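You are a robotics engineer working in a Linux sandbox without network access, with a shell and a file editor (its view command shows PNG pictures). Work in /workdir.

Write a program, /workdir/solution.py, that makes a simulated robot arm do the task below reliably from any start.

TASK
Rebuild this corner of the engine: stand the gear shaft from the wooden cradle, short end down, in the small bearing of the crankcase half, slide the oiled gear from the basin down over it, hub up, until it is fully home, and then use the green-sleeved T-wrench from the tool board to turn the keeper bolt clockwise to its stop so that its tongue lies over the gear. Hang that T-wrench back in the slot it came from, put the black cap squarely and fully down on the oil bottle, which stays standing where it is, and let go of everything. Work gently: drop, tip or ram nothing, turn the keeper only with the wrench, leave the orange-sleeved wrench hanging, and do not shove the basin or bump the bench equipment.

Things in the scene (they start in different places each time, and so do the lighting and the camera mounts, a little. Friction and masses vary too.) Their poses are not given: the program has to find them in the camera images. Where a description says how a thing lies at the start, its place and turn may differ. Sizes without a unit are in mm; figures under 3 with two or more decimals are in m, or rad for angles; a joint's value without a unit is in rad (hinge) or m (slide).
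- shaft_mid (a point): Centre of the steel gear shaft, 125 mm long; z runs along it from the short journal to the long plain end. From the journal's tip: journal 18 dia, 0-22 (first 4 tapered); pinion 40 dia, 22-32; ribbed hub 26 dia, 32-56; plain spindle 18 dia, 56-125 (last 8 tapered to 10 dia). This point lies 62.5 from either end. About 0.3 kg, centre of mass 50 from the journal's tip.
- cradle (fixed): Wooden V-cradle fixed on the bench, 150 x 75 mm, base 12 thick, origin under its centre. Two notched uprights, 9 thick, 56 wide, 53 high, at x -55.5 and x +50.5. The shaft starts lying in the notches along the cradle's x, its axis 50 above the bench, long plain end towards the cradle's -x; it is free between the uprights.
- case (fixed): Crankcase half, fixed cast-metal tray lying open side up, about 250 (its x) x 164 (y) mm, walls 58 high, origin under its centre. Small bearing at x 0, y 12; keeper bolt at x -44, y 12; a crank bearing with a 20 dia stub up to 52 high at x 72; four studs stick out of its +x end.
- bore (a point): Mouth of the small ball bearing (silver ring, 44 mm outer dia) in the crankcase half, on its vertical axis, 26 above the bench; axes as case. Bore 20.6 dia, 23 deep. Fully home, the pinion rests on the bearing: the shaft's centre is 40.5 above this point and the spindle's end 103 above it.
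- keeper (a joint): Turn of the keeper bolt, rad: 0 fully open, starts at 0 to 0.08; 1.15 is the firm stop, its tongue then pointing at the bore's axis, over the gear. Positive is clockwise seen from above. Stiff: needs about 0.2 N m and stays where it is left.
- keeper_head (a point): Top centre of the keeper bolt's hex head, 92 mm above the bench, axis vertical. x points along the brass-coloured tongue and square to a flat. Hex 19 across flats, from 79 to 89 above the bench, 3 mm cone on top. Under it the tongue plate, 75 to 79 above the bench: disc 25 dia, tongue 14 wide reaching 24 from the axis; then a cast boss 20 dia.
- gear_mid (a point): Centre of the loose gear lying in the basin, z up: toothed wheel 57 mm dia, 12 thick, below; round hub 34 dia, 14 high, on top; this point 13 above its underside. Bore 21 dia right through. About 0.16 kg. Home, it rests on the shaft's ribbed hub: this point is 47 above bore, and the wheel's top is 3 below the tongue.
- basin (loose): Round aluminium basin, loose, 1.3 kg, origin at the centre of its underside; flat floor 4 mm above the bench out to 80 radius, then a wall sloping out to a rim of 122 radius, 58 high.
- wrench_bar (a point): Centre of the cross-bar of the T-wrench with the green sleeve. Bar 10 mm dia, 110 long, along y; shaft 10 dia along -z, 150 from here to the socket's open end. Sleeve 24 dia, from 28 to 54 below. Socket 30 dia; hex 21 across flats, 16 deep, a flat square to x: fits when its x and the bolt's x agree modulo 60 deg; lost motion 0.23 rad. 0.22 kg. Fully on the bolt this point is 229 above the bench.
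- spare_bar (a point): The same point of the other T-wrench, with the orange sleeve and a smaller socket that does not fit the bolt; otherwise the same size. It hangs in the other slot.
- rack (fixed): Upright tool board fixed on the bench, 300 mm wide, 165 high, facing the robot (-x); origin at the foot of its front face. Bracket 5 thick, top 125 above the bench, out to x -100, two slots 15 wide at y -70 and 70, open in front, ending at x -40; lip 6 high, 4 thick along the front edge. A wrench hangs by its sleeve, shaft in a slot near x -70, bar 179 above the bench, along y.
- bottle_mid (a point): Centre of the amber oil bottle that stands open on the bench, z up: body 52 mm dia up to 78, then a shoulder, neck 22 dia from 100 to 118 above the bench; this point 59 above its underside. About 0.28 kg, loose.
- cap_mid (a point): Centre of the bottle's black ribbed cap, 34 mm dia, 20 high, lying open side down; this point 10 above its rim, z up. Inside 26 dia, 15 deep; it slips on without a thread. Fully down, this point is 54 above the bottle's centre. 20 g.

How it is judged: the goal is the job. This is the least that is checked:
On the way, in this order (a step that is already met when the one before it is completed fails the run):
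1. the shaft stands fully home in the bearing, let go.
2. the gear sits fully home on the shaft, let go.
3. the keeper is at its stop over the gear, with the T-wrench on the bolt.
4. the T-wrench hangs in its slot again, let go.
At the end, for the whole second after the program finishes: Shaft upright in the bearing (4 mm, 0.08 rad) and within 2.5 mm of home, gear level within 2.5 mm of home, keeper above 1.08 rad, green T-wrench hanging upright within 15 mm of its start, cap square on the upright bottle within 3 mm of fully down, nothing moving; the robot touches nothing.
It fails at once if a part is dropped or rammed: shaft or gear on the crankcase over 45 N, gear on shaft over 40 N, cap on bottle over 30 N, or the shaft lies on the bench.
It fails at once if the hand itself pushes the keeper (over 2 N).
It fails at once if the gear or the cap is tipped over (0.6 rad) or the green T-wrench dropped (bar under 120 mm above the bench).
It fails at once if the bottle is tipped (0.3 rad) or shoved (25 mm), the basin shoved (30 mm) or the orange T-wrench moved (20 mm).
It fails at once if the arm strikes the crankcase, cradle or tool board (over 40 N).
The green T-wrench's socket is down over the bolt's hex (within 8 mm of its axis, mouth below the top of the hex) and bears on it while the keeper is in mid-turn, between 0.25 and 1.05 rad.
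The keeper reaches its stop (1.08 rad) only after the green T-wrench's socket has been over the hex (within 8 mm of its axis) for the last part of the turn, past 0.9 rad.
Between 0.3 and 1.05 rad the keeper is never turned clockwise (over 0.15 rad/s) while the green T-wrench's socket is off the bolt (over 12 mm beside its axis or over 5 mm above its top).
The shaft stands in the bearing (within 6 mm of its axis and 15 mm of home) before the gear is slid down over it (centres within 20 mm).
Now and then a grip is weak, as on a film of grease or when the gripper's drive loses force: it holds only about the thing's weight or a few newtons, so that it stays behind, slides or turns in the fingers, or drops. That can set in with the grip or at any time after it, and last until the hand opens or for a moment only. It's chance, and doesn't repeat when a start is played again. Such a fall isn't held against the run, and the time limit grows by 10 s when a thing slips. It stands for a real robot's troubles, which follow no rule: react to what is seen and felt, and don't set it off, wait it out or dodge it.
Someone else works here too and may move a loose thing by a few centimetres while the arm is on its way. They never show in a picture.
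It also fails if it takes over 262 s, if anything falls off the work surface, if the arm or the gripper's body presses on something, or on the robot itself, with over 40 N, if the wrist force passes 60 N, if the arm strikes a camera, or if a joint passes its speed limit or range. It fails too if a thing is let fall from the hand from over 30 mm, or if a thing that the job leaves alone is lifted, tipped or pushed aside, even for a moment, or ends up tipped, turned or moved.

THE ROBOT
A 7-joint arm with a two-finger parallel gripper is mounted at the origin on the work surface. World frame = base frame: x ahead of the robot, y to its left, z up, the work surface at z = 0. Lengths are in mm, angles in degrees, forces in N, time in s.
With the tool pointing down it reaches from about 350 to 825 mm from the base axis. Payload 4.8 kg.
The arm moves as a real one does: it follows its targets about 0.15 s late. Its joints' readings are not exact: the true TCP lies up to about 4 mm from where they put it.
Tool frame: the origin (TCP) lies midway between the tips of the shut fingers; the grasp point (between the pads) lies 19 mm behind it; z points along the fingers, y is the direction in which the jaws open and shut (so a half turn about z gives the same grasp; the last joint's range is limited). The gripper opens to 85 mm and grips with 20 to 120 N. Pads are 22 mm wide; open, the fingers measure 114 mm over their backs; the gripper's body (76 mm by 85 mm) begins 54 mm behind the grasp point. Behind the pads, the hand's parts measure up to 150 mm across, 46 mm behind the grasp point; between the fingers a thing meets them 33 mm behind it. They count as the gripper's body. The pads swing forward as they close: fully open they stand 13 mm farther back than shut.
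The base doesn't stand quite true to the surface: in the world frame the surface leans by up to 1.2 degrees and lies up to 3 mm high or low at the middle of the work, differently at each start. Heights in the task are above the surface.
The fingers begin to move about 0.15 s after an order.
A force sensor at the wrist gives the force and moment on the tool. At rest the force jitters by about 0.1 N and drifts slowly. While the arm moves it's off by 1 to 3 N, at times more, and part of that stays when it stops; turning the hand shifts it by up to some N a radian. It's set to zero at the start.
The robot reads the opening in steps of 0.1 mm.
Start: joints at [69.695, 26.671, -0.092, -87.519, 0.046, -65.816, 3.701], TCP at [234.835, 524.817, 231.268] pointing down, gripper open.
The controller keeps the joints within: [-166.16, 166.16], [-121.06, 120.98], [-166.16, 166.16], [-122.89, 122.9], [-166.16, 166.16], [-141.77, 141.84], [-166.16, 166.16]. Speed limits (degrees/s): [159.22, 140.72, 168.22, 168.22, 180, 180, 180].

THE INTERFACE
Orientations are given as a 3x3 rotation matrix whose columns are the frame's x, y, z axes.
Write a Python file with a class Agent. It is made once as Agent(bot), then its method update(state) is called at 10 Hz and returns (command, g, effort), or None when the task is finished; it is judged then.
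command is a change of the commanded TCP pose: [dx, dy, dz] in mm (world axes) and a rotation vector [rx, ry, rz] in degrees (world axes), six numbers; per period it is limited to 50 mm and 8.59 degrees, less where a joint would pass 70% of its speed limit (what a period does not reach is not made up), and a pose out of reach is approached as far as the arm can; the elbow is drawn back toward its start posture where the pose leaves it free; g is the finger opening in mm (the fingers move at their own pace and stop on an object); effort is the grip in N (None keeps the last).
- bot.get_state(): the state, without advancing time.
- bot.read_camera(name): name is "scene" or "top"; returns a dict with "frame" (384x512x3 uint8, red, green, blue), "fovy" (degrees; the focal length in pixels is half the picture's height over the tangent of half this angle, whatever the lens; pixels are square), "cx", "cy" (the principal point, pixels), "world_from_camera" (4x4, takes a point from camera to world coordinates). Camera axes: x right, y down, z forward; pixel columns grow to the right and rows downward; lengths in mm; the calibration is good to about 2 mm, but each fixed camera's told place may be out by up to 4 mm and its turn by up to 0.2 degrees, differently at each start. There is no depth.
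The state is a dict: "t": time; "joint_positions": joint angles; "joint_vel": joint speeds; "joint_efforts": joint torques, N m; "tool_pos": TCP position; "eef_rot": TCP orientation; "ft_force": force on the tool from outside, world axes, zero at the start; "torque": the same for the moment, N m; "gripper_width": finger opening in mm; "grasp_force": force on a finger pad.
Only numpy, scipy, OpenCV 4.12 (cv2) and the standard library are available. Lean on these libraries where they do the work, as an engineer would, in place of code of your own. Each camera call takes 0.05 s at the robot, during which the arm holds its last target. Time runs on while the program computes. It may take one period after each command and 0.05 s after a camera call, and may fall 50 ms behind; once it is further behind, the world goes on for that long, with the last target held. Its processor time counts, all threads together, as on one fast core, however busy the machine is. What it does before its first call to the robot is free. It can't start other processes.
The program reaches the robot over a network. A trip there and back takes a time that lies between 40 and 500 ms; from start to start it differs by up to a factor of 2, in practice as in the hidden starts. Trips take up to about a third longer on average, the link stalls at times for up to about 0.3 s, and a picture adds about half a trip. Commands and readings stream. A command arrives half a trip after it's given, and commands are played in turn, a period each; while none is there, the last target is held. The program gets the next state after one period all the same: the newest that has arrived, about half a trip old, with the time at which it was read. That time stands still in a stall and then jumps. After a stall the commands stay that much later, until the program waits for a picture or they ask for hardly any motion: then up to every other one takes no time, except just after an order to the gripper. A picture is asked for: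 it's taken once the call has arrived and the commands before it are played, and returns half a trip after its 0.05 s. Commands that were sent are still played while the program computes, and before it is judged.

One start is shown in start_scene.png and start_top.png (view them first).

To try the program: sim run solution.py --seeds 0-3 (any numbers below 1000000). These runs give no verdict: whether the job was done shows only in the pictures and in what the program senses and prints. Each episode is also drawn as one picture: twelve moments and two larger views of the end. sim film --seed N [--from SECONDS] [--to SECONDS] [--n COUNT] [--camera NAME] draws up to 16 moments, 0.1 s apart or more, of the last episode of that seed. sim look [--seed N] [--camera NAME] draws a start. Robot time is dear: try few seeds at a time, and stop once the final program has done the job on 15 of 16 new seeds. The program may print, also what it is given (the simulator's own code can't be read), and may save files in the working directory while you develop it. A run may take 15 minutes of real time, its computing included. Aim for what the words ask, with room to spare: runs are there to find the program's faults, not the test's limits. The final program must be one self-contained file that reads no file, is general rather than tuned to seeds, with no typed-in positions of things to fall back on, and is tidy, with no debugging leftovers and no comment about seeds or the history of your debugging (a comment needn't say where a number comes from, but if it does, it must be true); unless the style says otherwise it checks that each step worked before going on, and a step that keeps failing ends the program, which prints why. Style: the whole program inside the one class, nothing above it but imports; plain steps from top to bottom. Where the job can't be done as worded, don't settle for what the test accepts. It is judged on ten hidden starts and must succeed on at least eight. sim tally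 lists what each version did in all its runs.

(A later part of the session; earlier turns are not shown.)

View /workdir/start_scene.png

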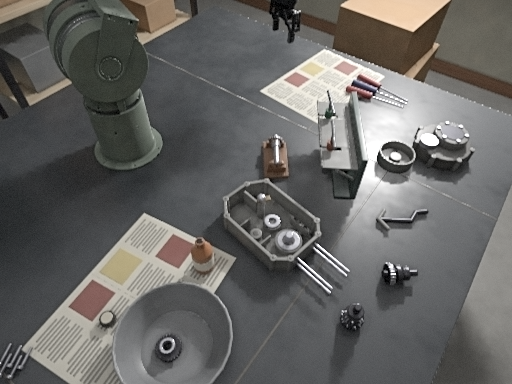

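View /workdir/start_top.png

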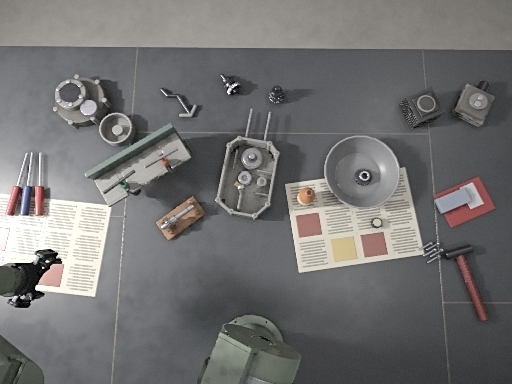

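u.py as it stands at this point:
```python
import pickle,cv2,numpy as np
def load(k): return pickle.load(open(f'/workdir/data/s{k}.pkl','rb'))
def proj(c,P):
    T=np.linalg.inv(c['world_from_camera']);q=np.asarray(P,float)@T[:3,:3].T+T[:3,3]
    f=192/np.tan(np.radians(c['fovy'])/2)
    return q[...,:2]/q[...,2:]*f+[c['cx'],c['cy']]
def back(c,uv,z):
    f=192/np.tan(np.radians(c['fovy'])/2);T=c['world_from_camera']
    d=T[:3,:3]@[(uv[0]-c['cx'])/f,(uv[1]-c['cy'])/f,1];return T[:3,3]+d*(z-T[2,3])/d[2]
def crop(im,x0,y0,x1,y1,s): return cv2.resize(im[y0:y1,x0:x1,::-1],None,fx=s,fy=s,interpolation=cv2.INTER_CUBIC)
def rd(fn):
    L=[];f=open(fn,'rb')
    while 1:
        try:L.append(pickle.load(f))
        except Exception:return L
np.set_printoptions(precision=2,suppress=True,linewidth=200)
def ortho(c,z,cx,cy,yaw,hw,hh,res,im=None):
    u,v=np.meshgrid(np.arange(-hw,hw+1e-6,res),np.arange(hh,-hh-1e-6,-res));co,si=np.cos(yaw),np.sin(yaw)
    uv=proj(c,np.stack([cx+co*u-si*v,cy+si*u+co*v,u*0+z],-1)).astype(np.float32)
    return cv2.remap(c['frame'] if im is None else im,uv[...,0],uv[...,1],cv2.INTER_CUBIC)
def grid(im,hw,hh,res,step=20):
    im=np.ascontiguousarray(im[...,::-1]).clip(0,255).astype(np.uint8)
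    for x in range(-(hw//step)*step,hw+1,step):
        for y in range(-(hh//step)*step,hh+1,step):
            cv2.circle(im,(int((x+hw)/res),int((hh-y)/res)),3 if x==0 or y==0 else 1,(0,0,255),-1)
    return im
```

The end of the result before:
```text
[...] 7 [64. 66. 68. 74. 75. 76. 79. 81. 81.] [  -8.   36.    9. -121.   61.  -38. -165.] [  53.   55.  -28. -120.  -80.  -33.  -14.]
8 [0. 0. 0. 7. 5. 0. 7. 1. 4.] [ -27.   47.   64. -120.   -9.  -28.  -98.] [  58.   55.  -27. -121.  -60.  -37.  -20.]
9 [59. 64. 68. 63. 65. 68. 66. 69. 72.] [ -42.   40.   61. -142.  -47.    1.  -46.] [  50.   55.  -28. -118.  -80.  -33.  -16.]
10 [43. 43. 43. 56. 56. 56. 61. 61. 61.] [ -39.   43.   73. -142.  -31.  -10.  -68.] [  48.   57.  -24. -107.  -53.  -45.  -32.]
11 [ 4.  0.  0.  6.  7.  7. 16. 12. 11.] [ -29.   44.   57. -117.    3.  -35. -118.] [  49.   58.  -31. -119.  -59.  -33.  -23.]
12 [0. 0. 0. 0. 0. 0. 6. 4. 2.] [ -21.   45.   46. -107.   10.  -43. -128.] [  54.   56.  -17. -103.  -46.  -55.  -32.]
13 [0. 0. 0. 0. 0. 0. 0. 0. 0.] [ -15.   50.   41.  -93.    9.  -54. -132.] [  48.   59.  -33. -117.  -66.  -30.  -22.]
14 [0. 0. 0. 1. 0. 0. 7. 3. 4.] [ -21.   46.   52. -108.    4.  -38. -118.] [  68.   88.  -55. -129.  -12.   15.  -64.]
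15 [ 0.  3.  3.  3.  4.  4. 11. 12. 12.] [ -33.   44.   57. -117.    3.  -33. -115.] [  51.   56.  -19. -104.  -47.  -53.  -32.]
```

```bash
cd /workdir; cat > z.py <<'E'
from u import *
P=rd('data/e1.pics')[0];P.append(load(0));ims=[]
for p in P:
  for n in ('top','scene'):
    c=p[n][0];st=p['st'];u,v=proj(c,st['tool_pos']-st['eef_rot'][:,2]*50)
    M=np.array([[7,0,245-7*u],[0,7,245-7*v]]);im=cv2.warpAffine(c['frame'][...,::-1],M,(490,490),flags=cv2.INTER_CUBIC)
    im=(255*(im/255.)**.7).astype(np.uint8)
    a=proj(c,st['tool_pos'])*7+M[:,2];cv2.circle(im,tuple(a.astype(int)),3,(0,0,255),-1);ims.append(im)
cv2.imwrite('pics/a.png',np.vstack([np.hstack(ims[i:i+4]) for i in range(0,16,4)]))
d=load(13);cv2.imwrite('pics/b.png',np.hstack([crop(d['scene'][0]['frame'],230,60,400,260,5),crop(d['top'][0]['frame'],90,70,260,270,5)]))
E
python3 z.py
```

View /workdir/pics/a.png

View /workdir/pics/b.png

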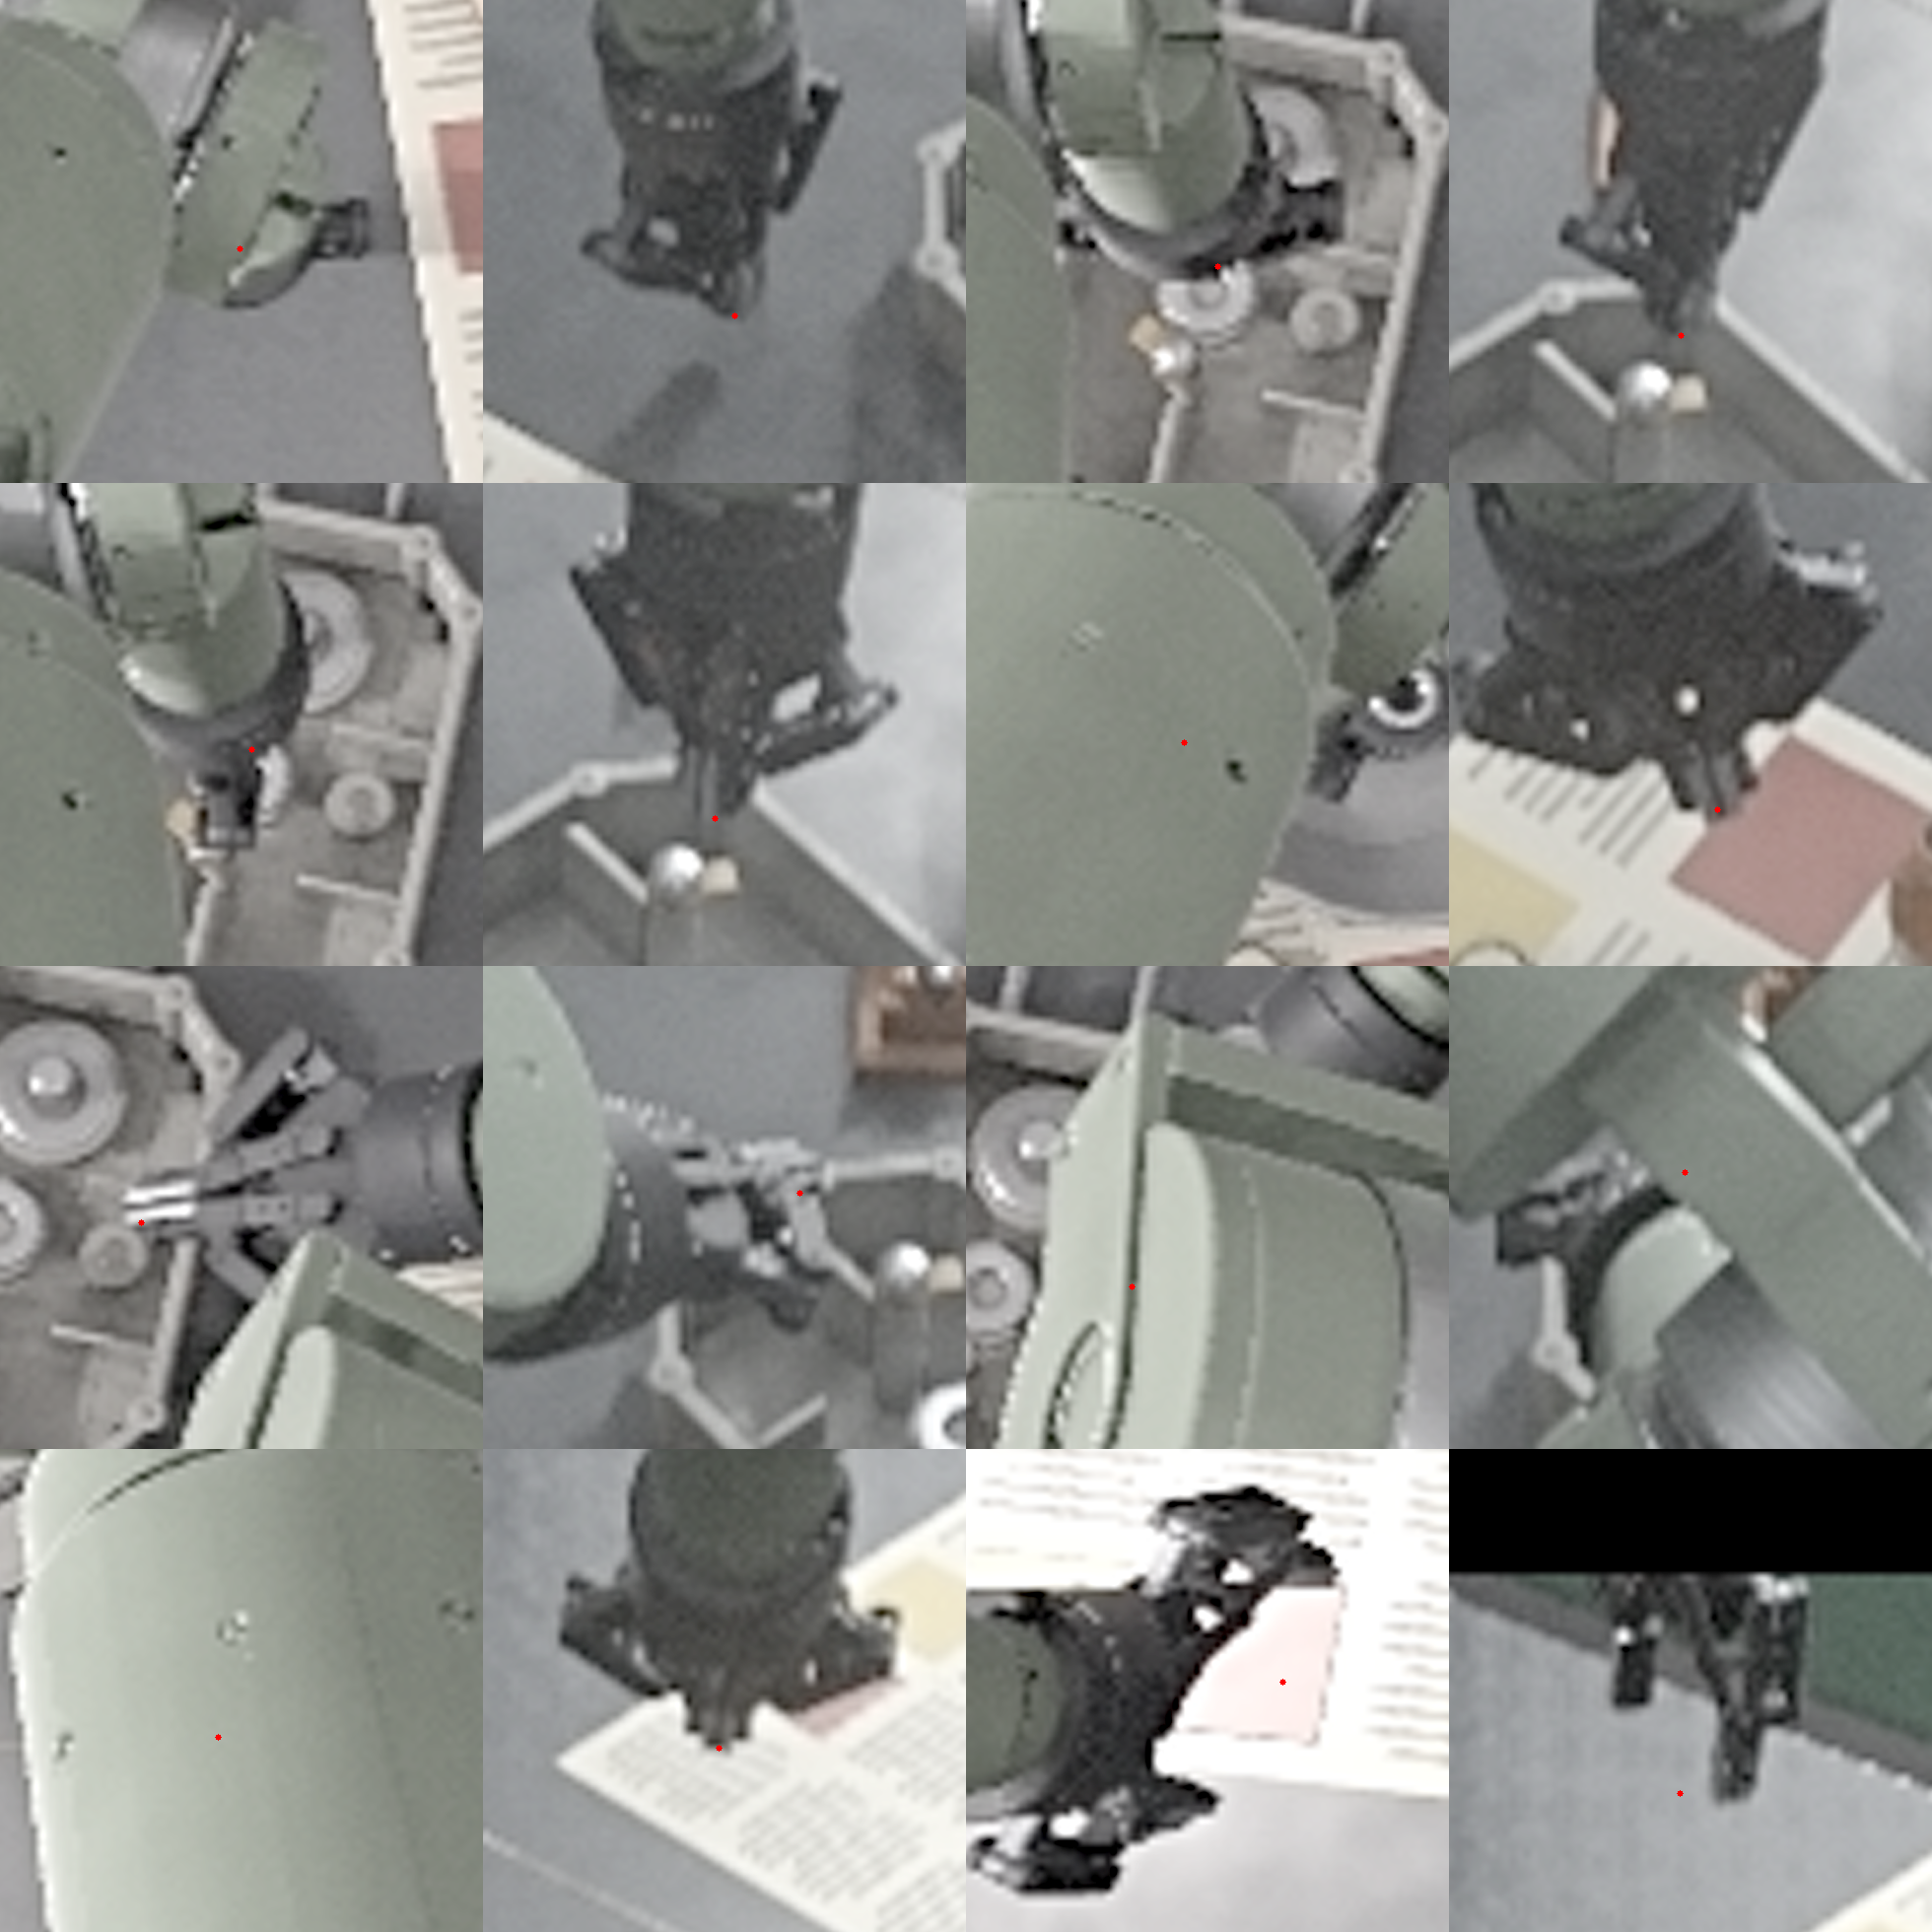

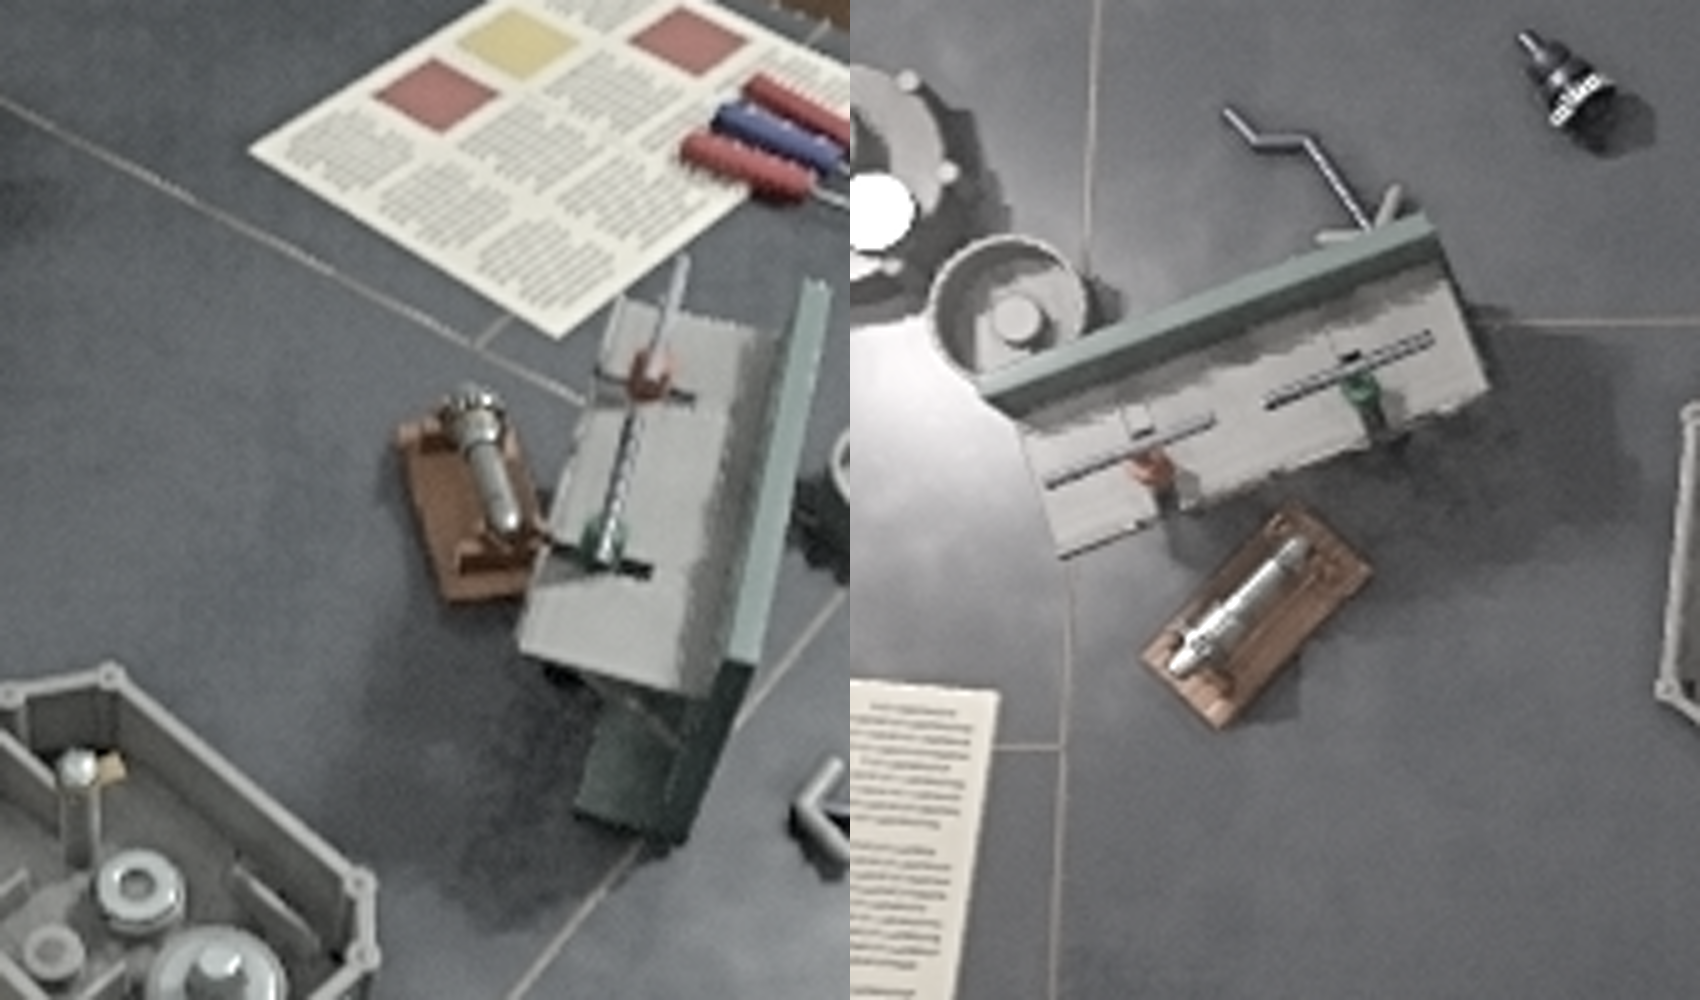

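```bash
cd /workdir; cat > base.txt <<'E'
import numpy as np, pickle
from scipy.spatial.transform import Rotation as Ro
def E(s,*a): return Ro.from_euler(s,a if len(a)>1 else a[0],degrees=True)
def down(h,al=0,roll=0): return E('ZXYX'[:3],h,roll,-al)*E('x',180)
class Agent:
    def __init__(s,bot):
        s.bot=bot;s.gen=None;s.g=85;s.e=20;s.tag='';s.f=open('/workdir/data/%s.log'%NAME,'wb');s.pf=open('/workdir/data/%s.pics'%NAME,'wb')
    def update(s,st):
        s.st=st
        if s.gen is None:
            s.p=st['tool_pos'].copy();s.R=Ro.from_matrix(st['eef_rot']);s.gen=s.run()
        try: c=next(s.gen)
        except StopIteration: return None
        pickle.dump(dict(st,p=s.p.copy(),R=s.R.as_matrix(),tag=s.tag,g=s.g),s.f);s.f.flush()
        return c,s.g,s.e
    def step(s,p,R):
        c=np.r_[p-s.p,(R*s.R.inv()).as_rotvec(degrees=True)];s.p=np.array(p,float);s.R=R;return c
    def move(s,p,R=None,v=300,w=70):
        R=s.R if R is None else R;p=np.array(p,float);p0,R0=s.p,s.R;rv=(R*R0.inv()).as_rotvec()
        n=int(10*1.5*max(np.linalg.norm(p-p0)/v,np.degrees(np.linalg.norm(rv))/w))+2
        for i in range(1,n+1):
            u=i/n;u=u*u*(3-2*u);yield s.step(p0+u*(p-p0),Ro.from_rotvec(rv*u)*R0)
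    def wait(s,n):
        for i in range(n): yield np.zeros(6)
    def pic(s,n=8):
        yield from s.wait(n)
        pickle.dump(dict(top=[s.bot.read_camera('top')],scene=[s.bot.read_camera('scene')],st=s.bot.get_state(),tag=s.tag),s.pf);s.pf.flush()
E
(echo "NAME='e2'"; cat base.txt; cat <<'E'
    def run(s):
        yield from s.pic(0)
        s.g=40
        G=np.array([368.6,289,52]);R=down(125,30);z=R.apply([0,0,1])
        yield from s.move(G-80*z,R);yield from s.pic()
        yield from s.move(G+15*z,v=100);yield from s.pic()
        s.tag='grip'
        for g in (22,19,18.5,18,17.5,17,16,14,10,0):
            s.g=g;yield from s.wait(8)
        s.tag='push'
        f0=s.st['ft_force'][2]
        for i in range(40):
            if s.st['ft_force'][2]-f0>38: break
            yield s.step(s.p+[0,0,-.1],s.R)
        yield from s.wait(8)
        s.tag='lift';s.e=60;yield from s.wait(8)
        yield from s.move(s.p+[0,0,130]);yield from s.pic()
        R=down(-12+110,-60);z=R.apply([0,0,1])
        yield from s.move(np.array([541,79,200])+15*z,R);yield from s.pic()
        yield from s.move(np.array([541,79,160])+15*z,R);yield from s.pic()
        yield from s.move(np.array([541,79,110])+15*z,R,v=80);yield from s.pic()
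        yield from s.move(np.array([541,79,200])+15*z,R)
        yield from s.move(np.array([420,-100,200]),down(60,-60));yield from s.pic()
        s.tag='loose';s.e=20
        yield from s.wait(8)
        for g in (10,14,16,17):
            s.g=g;yield from s.wait(8)
E
) > e2.py; sim run e2.py --seeds 0
cat > z.py <<'E'
from u import *
import sys
P=rd(sys.argv[1])[int(sys.argv[2]):int(sys.argv[3])];ims=[]
for p in P:
  for n in ('top','scene'):
    c=p[n][0];st=p['st'];u,v=proj(c,st['tool_pos']-st['eef_rot'][:,2]*float(sys.argv[4]))
    M=np.array([[5,0,240-5*u],[0,5,240-5*v]]);im=cv2.warpAffine(c['frame'][...,::-1],M,(480,480),flags=cv2.INTER_CUBIC)
    im=(255*(im/255.)**.8).astype(np.uint8)
    a=proj(c,st['tool_pos'])*5+M[:,2];cv2.circle(im,tuple(a.astype(int)),2,(0,0,255),-1);ims.append(im)
while len(ims)%4: ims.append(ims[0]*0)
cv2.imwrite('pics/a.png',np.vstack([np.hstack(ims[i:i+4]) for i in range(0,len(ims),4)]))
E
python3 z.py data/e2.pics 1 9 0
python3 -c "
from u import *
L=rd('data/e2.log')
for i,l in enumerate(L):
  if (l['tag'] in('grip','loose') and i%4==0) or (l['tag']=='push' and i%2==0) or i%12==0: print(i,l['tag'],round(l['t'],2),l['p'],l['tool_pos']-l['p'],l['ft_force'],(l['torque']*1000).round(),l['g'],round(l['gripper_width'],1),round(l['grasp_force'],1),l['joint_positions'].round() if i%12==0 else '')
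"
```

View /workdir/pics/a.png

```text
seed 0: ran (40.64 s)
  peaks (forces smoothed over 0.04 s; joint_speed as a share of its limit): {'wrist_N': 43.68, 'joint_speed': 0.69}
seed 0 drawn, picture: /workdir/pics/film_19_0.png
1 run
0  0.0 [236.01 522.03 229.62] [-1.4   2.39  0.97] [0. 0. 0.] [-2. -2. -4.] 40 85.3 0.0 [ 70.  27.  -0. -88.   0. -66.   4.]
12  1.82 [361.94 306.82 141.9 ] [-57.53  99.89  43.31] [-1.45  0.35  0.87] [-144.    4.   11.] 40 40.0 0.0 [  48.   18.    1. -107.   15.  -49.  -53.]
24  3.02 [391.54 256.23 121.28] [-0.67  1.15  1.25] [-2.51 -1.09  1.57] [-300. -103.   46.] 40 40.0 0.0 [  10.   30.    8. -105.   29.  -59. -126.]
36  4.96 [370.62 286.12  58.09] [ 12.03 -16.89  35.24] [-2.43 -1.12  1.74] [-298.  -97.   50.] 40 40.0 0.0 [  11.   32.    8. -106.   30.  -55. -127.]
48  6.16 [364.3  295.14  39.01] [-0.13  1.04  0.94] [-2.45 -1.01  1.5 ] [-292. -106.   45.] 40 40.0 0.0 [  13.   37.    9. -109.   33.  -47. -129.]
52 grip 7.29 [364.3  295.14  39.01] [-0.39  1.55  1.01] [-2.54 -0.85  1.41] [-299.  -93.   43.] 22 40.0 0.0 
56 grip 7.69 [364.3  295.14  39.01] [-1.83 -0.52  0.47] [-20.3  -16.15  13.49] [-1845.  3421.  2205.] 22 22.2 11.9 
60 grip 8.09 [364.3  295.14  39.01] [-1.85 -0.5   0.44] [-20.37 -16.2   14.  ] [-1804.  3433.  2204.] 19 22.2 11.8 [  13.   37.    9. -109.   33.  -47. -129.]
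64 grip 8.48 [364.3  295.14  39.01] [-2.7  -1.18  0.47] [-30.92 -25.95  19.55] [-2892.  5365.  3510.] 19 19.5 19.0 
68 grip 8.9 [364.3  295.14  39.01] [-2.79 -1.16  0.41] [-28.65 -27.65  19.62] [-3146.  5014.  3430.] 18.5 19.3 18.5 
72 grip 9.28 [364.3  295.14  39.01] [-2.83 -1.21  0.39] [-29.48 -27.81  20.45] [-3112.  5216.  3501.] 18.5 19.2 18.9 [  13.   37.    9. -109.   33.  -47. -129.]
76 grip 9.69 [364.3  295.14  39.01] [-2.87 -1.27  0.37] [-29.58 -27.44  20.65] [-3065.  5238.  3505.] 18 19.2 18.9 
80 grip 10.09 [364.3  295.14  39.01] [-2.88 -1.26  0.38] [-29.91 -27.4   21.01] [-3017.  5283.  3499.] 18 19.2 18.9 
84 grip 10.49 [364.3  295.14  39.01] [-2.92 -1.31  0.36] [-30.06 -27.28  20.91] [-2977.  5303.  3491.] 17.5 19.0 18.9 [  13.   37.    9. -109.   33.  -47. -129.]
88 grip 10.89 [364.3  295.14  39.01] [-2.91 -1.33  0.36] [-30.12 -27.04  21.34] [-2937.  5335.  3477.] 17.5 19.0 18.9 
92 grip 11.28 [364.3  295.14  39.01] [-2.9  -1.35  0.36] [-30.17 -26.91  21.22] [-2905.  5362.  3477.] 17 19.0 18.9 
96 grip 11.69 [364.3  295.14  39.01] [-2.92 -1.32  0.35] [-30.46 -26.62  21.56] [-2879.  5393.  3481.] 17 19.0 18.9 [  13.   37.    9. -109.   33.  -47. -129.]
100 grip 12.09 [364.3  295.14  39.01] [-2.98 -1.32  0.33] [-30.26 -26.47  21.67] [-2837.  5411.  3480.] 16 18.9 18.9 
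104 grip 12.49 [364.3  295.14  39.01] [-2.91 -1.36  0.34] [-30.43 -26.37  21.81] [-2811.  5436.  3467.] 16 18.9 18.9 
108 grip 12.89 [364.3  295.14  39.01] [-2.97 -1.37  0.32] [-30.56 -26.36  21.78] [-2799.  5445.  3475.] 14 18.9 18.9 [  13.   37.    9. -109.   33.  -47. -129.]
112 grip 13.29 [364.3  295.14  39.01] [-2.96 -1.4   0.32] [-30.65 -26.2   21.67] [-2794.  5444.  3471.] 14 18.9 18.9 
116 grip 13.68 [364.3  295.14  39.01] [-2.97 -1.38  0.31] [-30.65 -26.14  21.7 ] [-2790.  5457.  3477.] 10 18.9 18.9 
120 grip 14.09 [364.3  295.14  39.01] [-2.98 -1.4   0.32] [-30.67 -26.2   21.64] [-2779.  5465.  3461.] 10 18.9 18.9 [  13.   37.    9. -109.   33.  -47. -129.]
124 grip 14.47 [364.3  295.14  39.01] [-2.99 -1.39  0.32] [-30.67 -26.14  21.82] [-2775.  5474.  3469.] 0 18.9 18.9 
128 grip 14.89 [364.3  295.14  39.01] [-3.01 -1.41  0.33] [-30.79 -26.05  22.02] [-2764.  5482.  3466.] 0 18.9 18.9 
130 push 15.09 [364.3  295.14  38.91] [-3.02 -1.43  0.39] [-30.8  -26.04  21.91] [-2750.  5477.  3478.] 0 18.9 18.9 
132 push 15.29 [364.3  295.14  38.71] [-3.01 -1.39  0.61] [-30.83 -25.9   21.86] [-2755.  5484.  3467.] 0 18.9 18.9 [  13.   37.    9. -109.   33.  -47. -129.]
134 push 15.48 [364.3  295.14  38.51] [-2.99 -1.38  0.83] [-30.89 -25.98  21.91] [-2739.  5481.  3470.] 0 18.9 18.9 
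136 push 15.69 [364.3  295.14  38.31] [-3.21 -1.45  0.72] [-30.52 -26.52  21.39] [-2825.  5419.  3481.] 0 18.3 19.0 
138 push 15.88 [364.3  295.14  38.11] [-3.39 -1.52  0.62] [-29.96 -27.05  22.06] [-2874.  5376.  3489.] 0 17.8 19.0 
140 push 16.07 [364.3  295.14  37.91] [-3.51 -1.55  0.67] [-30.84 -26.23  20.6 ] [-2861.  5366.  3494.] 0 17.6 19.0 
142 push 16.28 [364.3  295.14  37.71] [-3.64 -1.55  0.71] [-29.84 -26.99  22.71] [-2820.  5340.  3459.] 0 17.4 19.0 
144 push 16.49 [364.3  295.14  37.51] [-3.62 -1.56  0.79] [-27.2  -23.73  21.61] [-2385.  4852.  3102.] 0 17.4 19.1 [  13.   37.    9. -109.   33.  -47. -129.]
146 push 16.69 [364.3  295.14  37.31] [-3.73 -1.53  0.87] [-25.72 -21.36  20.74] [-2116.  4534.  2863.] 0 17.4 19.0 
148 push 16.89 [364.3  295.14  37.11] [-3.74 -1.58  0.95] [-23.97 -21.76  22.59] [-2000.  4411.  2752.] 0 17.4 19.2 
150 push 17.09 [364.3  295.14  36.91] [-3.81 -1.57  1.05] [-22.6  -20.31  22.69] [-1787.  4168.  2556.] 0 17.4 19.2 
152 push 17.29 [364.3  295.14  36.71] [-3.91 -1.6   1.12] [-21.32 -20.56  24.42] [-1661.  4077.  2469.] 0 17.4 19.3 
154 push 17.49 [364.3  295.14  36.51] [-4.   -1.5   1.19] [-19.26 -24.24  23.96] [-2251.  3727.  2545.] 0 17.4 19.6 
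156 push 17.69 [364.3  295.14  36.31] [-4.04 -1.51  1.28] [-18.71 -21.96  23.23] [-1936.  3603.  2365.] 0 17.4 19.5 [  13.   37.    9. -109.   33.  -47. -129.]
158 push 17.88 [364.3  295.14  36.11] [-4.13 -1.5   1.35] [-17.24 -22.05  25.97] [-1766.  3531.  2255.] 0 17.4 19.7 
160 push 18.09 [364.3  295.14  35.91] [-4.13 -1.51  1.49] [-15.84 -21.34  27.45] [-1554.  3370.  2105.] 0 17.4 19.8 
162 push 18.27 [364.3  295.14  35.71] [-4.21 -1.51  1.55] [-14.77 -20.09  27.47] [-1361.  3236.  1966.] 0 17.4 19.8 
164 push 18.49 [364.3  295.14  35.51] [-4.26 -1.53  1.64] [-12.93 -19.13  28.86] [-1103.  3016.  1763.] 0 17.4 19.8 
166 push 18.68 [364.3  295.14  35.31] [-4.39 -1.41  1.71] [-10.81 -20.52  26.31] [-1501.  2535.  1688.] 0 17.4 19.7 
168 push 18.89 [364.3  295.14  35.11] [-4.35 -1.4   1.76] [-13.31 -18.5   27.28] [-1123.  2940.  1742.] 0 17.4 19.7 [  13.   37.    9. -109.   33.  -47. -129.]
170 push 19.08 [364.3  295.14  35.01] [-4.44 -1.44  1.7 ] [-10.91 -17.67  29.61] [-837. 2711. 1522.] 0 17.4 19.9 
172 push 19.28 [364.3  295.14  35.01] [-4.44 -1.34  1.52] [-11.89 -21.33  30.04] [-1373.  2885.  1811.] 0 17.4 20.3 
174 push 19.49 [364.3  295.14  35.01] [-4.47 -1.39  1.33] [-12.25 -19.08  30.45] [-975. 2996. 1699.] 0 17.4 20.3 
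176 push 19.69 [364.3  295.14  35.01] [-4.47 -1.34  1.33] [-12.21 -18.95  30.51] [-969. 2987. 1685.] 0 17.4 20.3 
180 lift 20.09 [364.3  295.14  35.01] [-4.48 -1.35  1.33] [-12.29 -18.92  30.5 ] [-971. 2981. 1697.] 0 17.4 20.3 [  13.   37.    9. -109.   33.  -47. -129.]
192 lift 21.29 [364.3  295.14 159.42] [  -8.64    0.08 -106.07] [ 0.25 -5.35 -6.26] [-1892. -1184.   199.] 0 16.5 58.8 [  14.   36.    9. -109.   33.  -50. -128.]
204 lift 23.23 [374.19 282.46 166.53] [-10.02  13.37  -0.78] [-2.6  -0.7  -1.38] [-575. -297.   38.] 0 16.5 58.6 [  16.   24.    6. -105.   30.  -62. -121.]
216 lift 24.43 [507.42 111.54 187.05] [-63.    83.81  -8.3 ] [-1.57 -0.85 -2.52] [114. -66.  -6.] 0 16.5 58.5 [  40.   27.   -7. -100.   -7.  -61.  -76.]
228 lift 25.62 [542.81  66.14 192.5 ] [-1.17  3.19 -1.38] [-1.36 -1.91 -5.27] [1045.  155.  -26.] 0 16.5 58.6 [ 52.  55. -21. -88. -35. -75. -42.]
240 lift 27.73 [542.81  66.14 152.5 ] [-0.72  0.67  5.03] [-1.79 -1.38 -6.17] [1109.  178.  -40.] 0 16.5 58.6 [ 51.  58. -20. -89. -36. -73. -40.]
252 lift 29.83 [542.81  66.14 103.66] [-0.97  0.11 25.44] [-1.17 -1.26 -5.05] [1040.  148.  -29.] 0 16.5 58.6 [ 51.  60. -19. -89. -36. -72. -38.]
264 lift 31.82 [542.81  66.14 147.5 ] [ -0.9   -1.86 -42.08] [-7.99 -2.33 28.49] [-3952.   704. -1035.] 0 16.5 60.8 [ 50.  62. -18. -89. -36. -70. -36.]
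276 lift 33.04 [439.19 -74.04 198.83] [ 84.83 118.78  -5.  ] [-0.93 -0.87 -5.68] [1097.   45.  -15.] 0 16.5 58.6 [ 50.  54. -20. -89. -34. -78. -41.]
288 loose 34.25 [ 420. -100.  200.] [-1.12  3.14 -0.08] [-0.78 -1.24 -5.09] [ 915. -554.  -13.] 0 16.5 58.6 [ 33.  53. -21. -91. -23. -85. -35.]
292 loose 35.52 [ 420. -100.  200.] [0.36 1.23 0.71] [-0.33 -1.38 -5.04] [ 911. -563.   32.] 0 16.5 58.6 
296 loose 35.92 [ 420. -100.  200.] [-0.13  0.91  0.97] [-0.66 -1.28 -4.73] [ 896. -545.   15.] 10 16.5 58.6 
300 loose 36.31 [ 420. -100.  200.] [-0.17  0.94  0.83] [-0.48 -1.38 -4.77] [ 891. -556.   16.] 10 16.5 58.6 [ 31.  51. -19. -92. -25. -86. -33.]
304 loose 36.72 [ 420. -100.  200.] [-0.12  0.97  0.93] [-0.56 -1.27 -4.88] [ 888. -549.    8.] 14 16.8 43.1 
308 loose 37.1 [ 420. -100.  200.] [-0.1   0.97  0.91] [-0.35 -1.36 -4.76] [ 897. -542.    4.] 14 16.8 43.1 
312 loose 37.52 [ 420. -100.  200.] [-0.15  0.96  0.9 ] [-0.51 -1.28 -4.86] [ 893. -552.   10.] 16 16.8 43.1 [ 30.  51. -17. -92. -26. -86. -32.]
316 loose 37.92 [ 420. -100.  200.] [-0.1   1.01  0.9 ] [-0.61 -1.25 -4.84] [ 889. -543.   10.] 16 16.8 43.1 
320 loose 38.32 [ 420. -100.  200.] [-0.11  0.99  0.9 ] [-0.52 -1.21 -4.82] [ 889. -543.   19.] 17 16.8 43.1 
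324 loose 38.72 [ 420. -100.  200.] [-0.13  0.99  0.9 ] [-0.54 -1.13 -4.67] [ 890. -548.   16.] 17 17.1 30.4 [ 30.  50. -16. -92. -27. -86. -32.]
```

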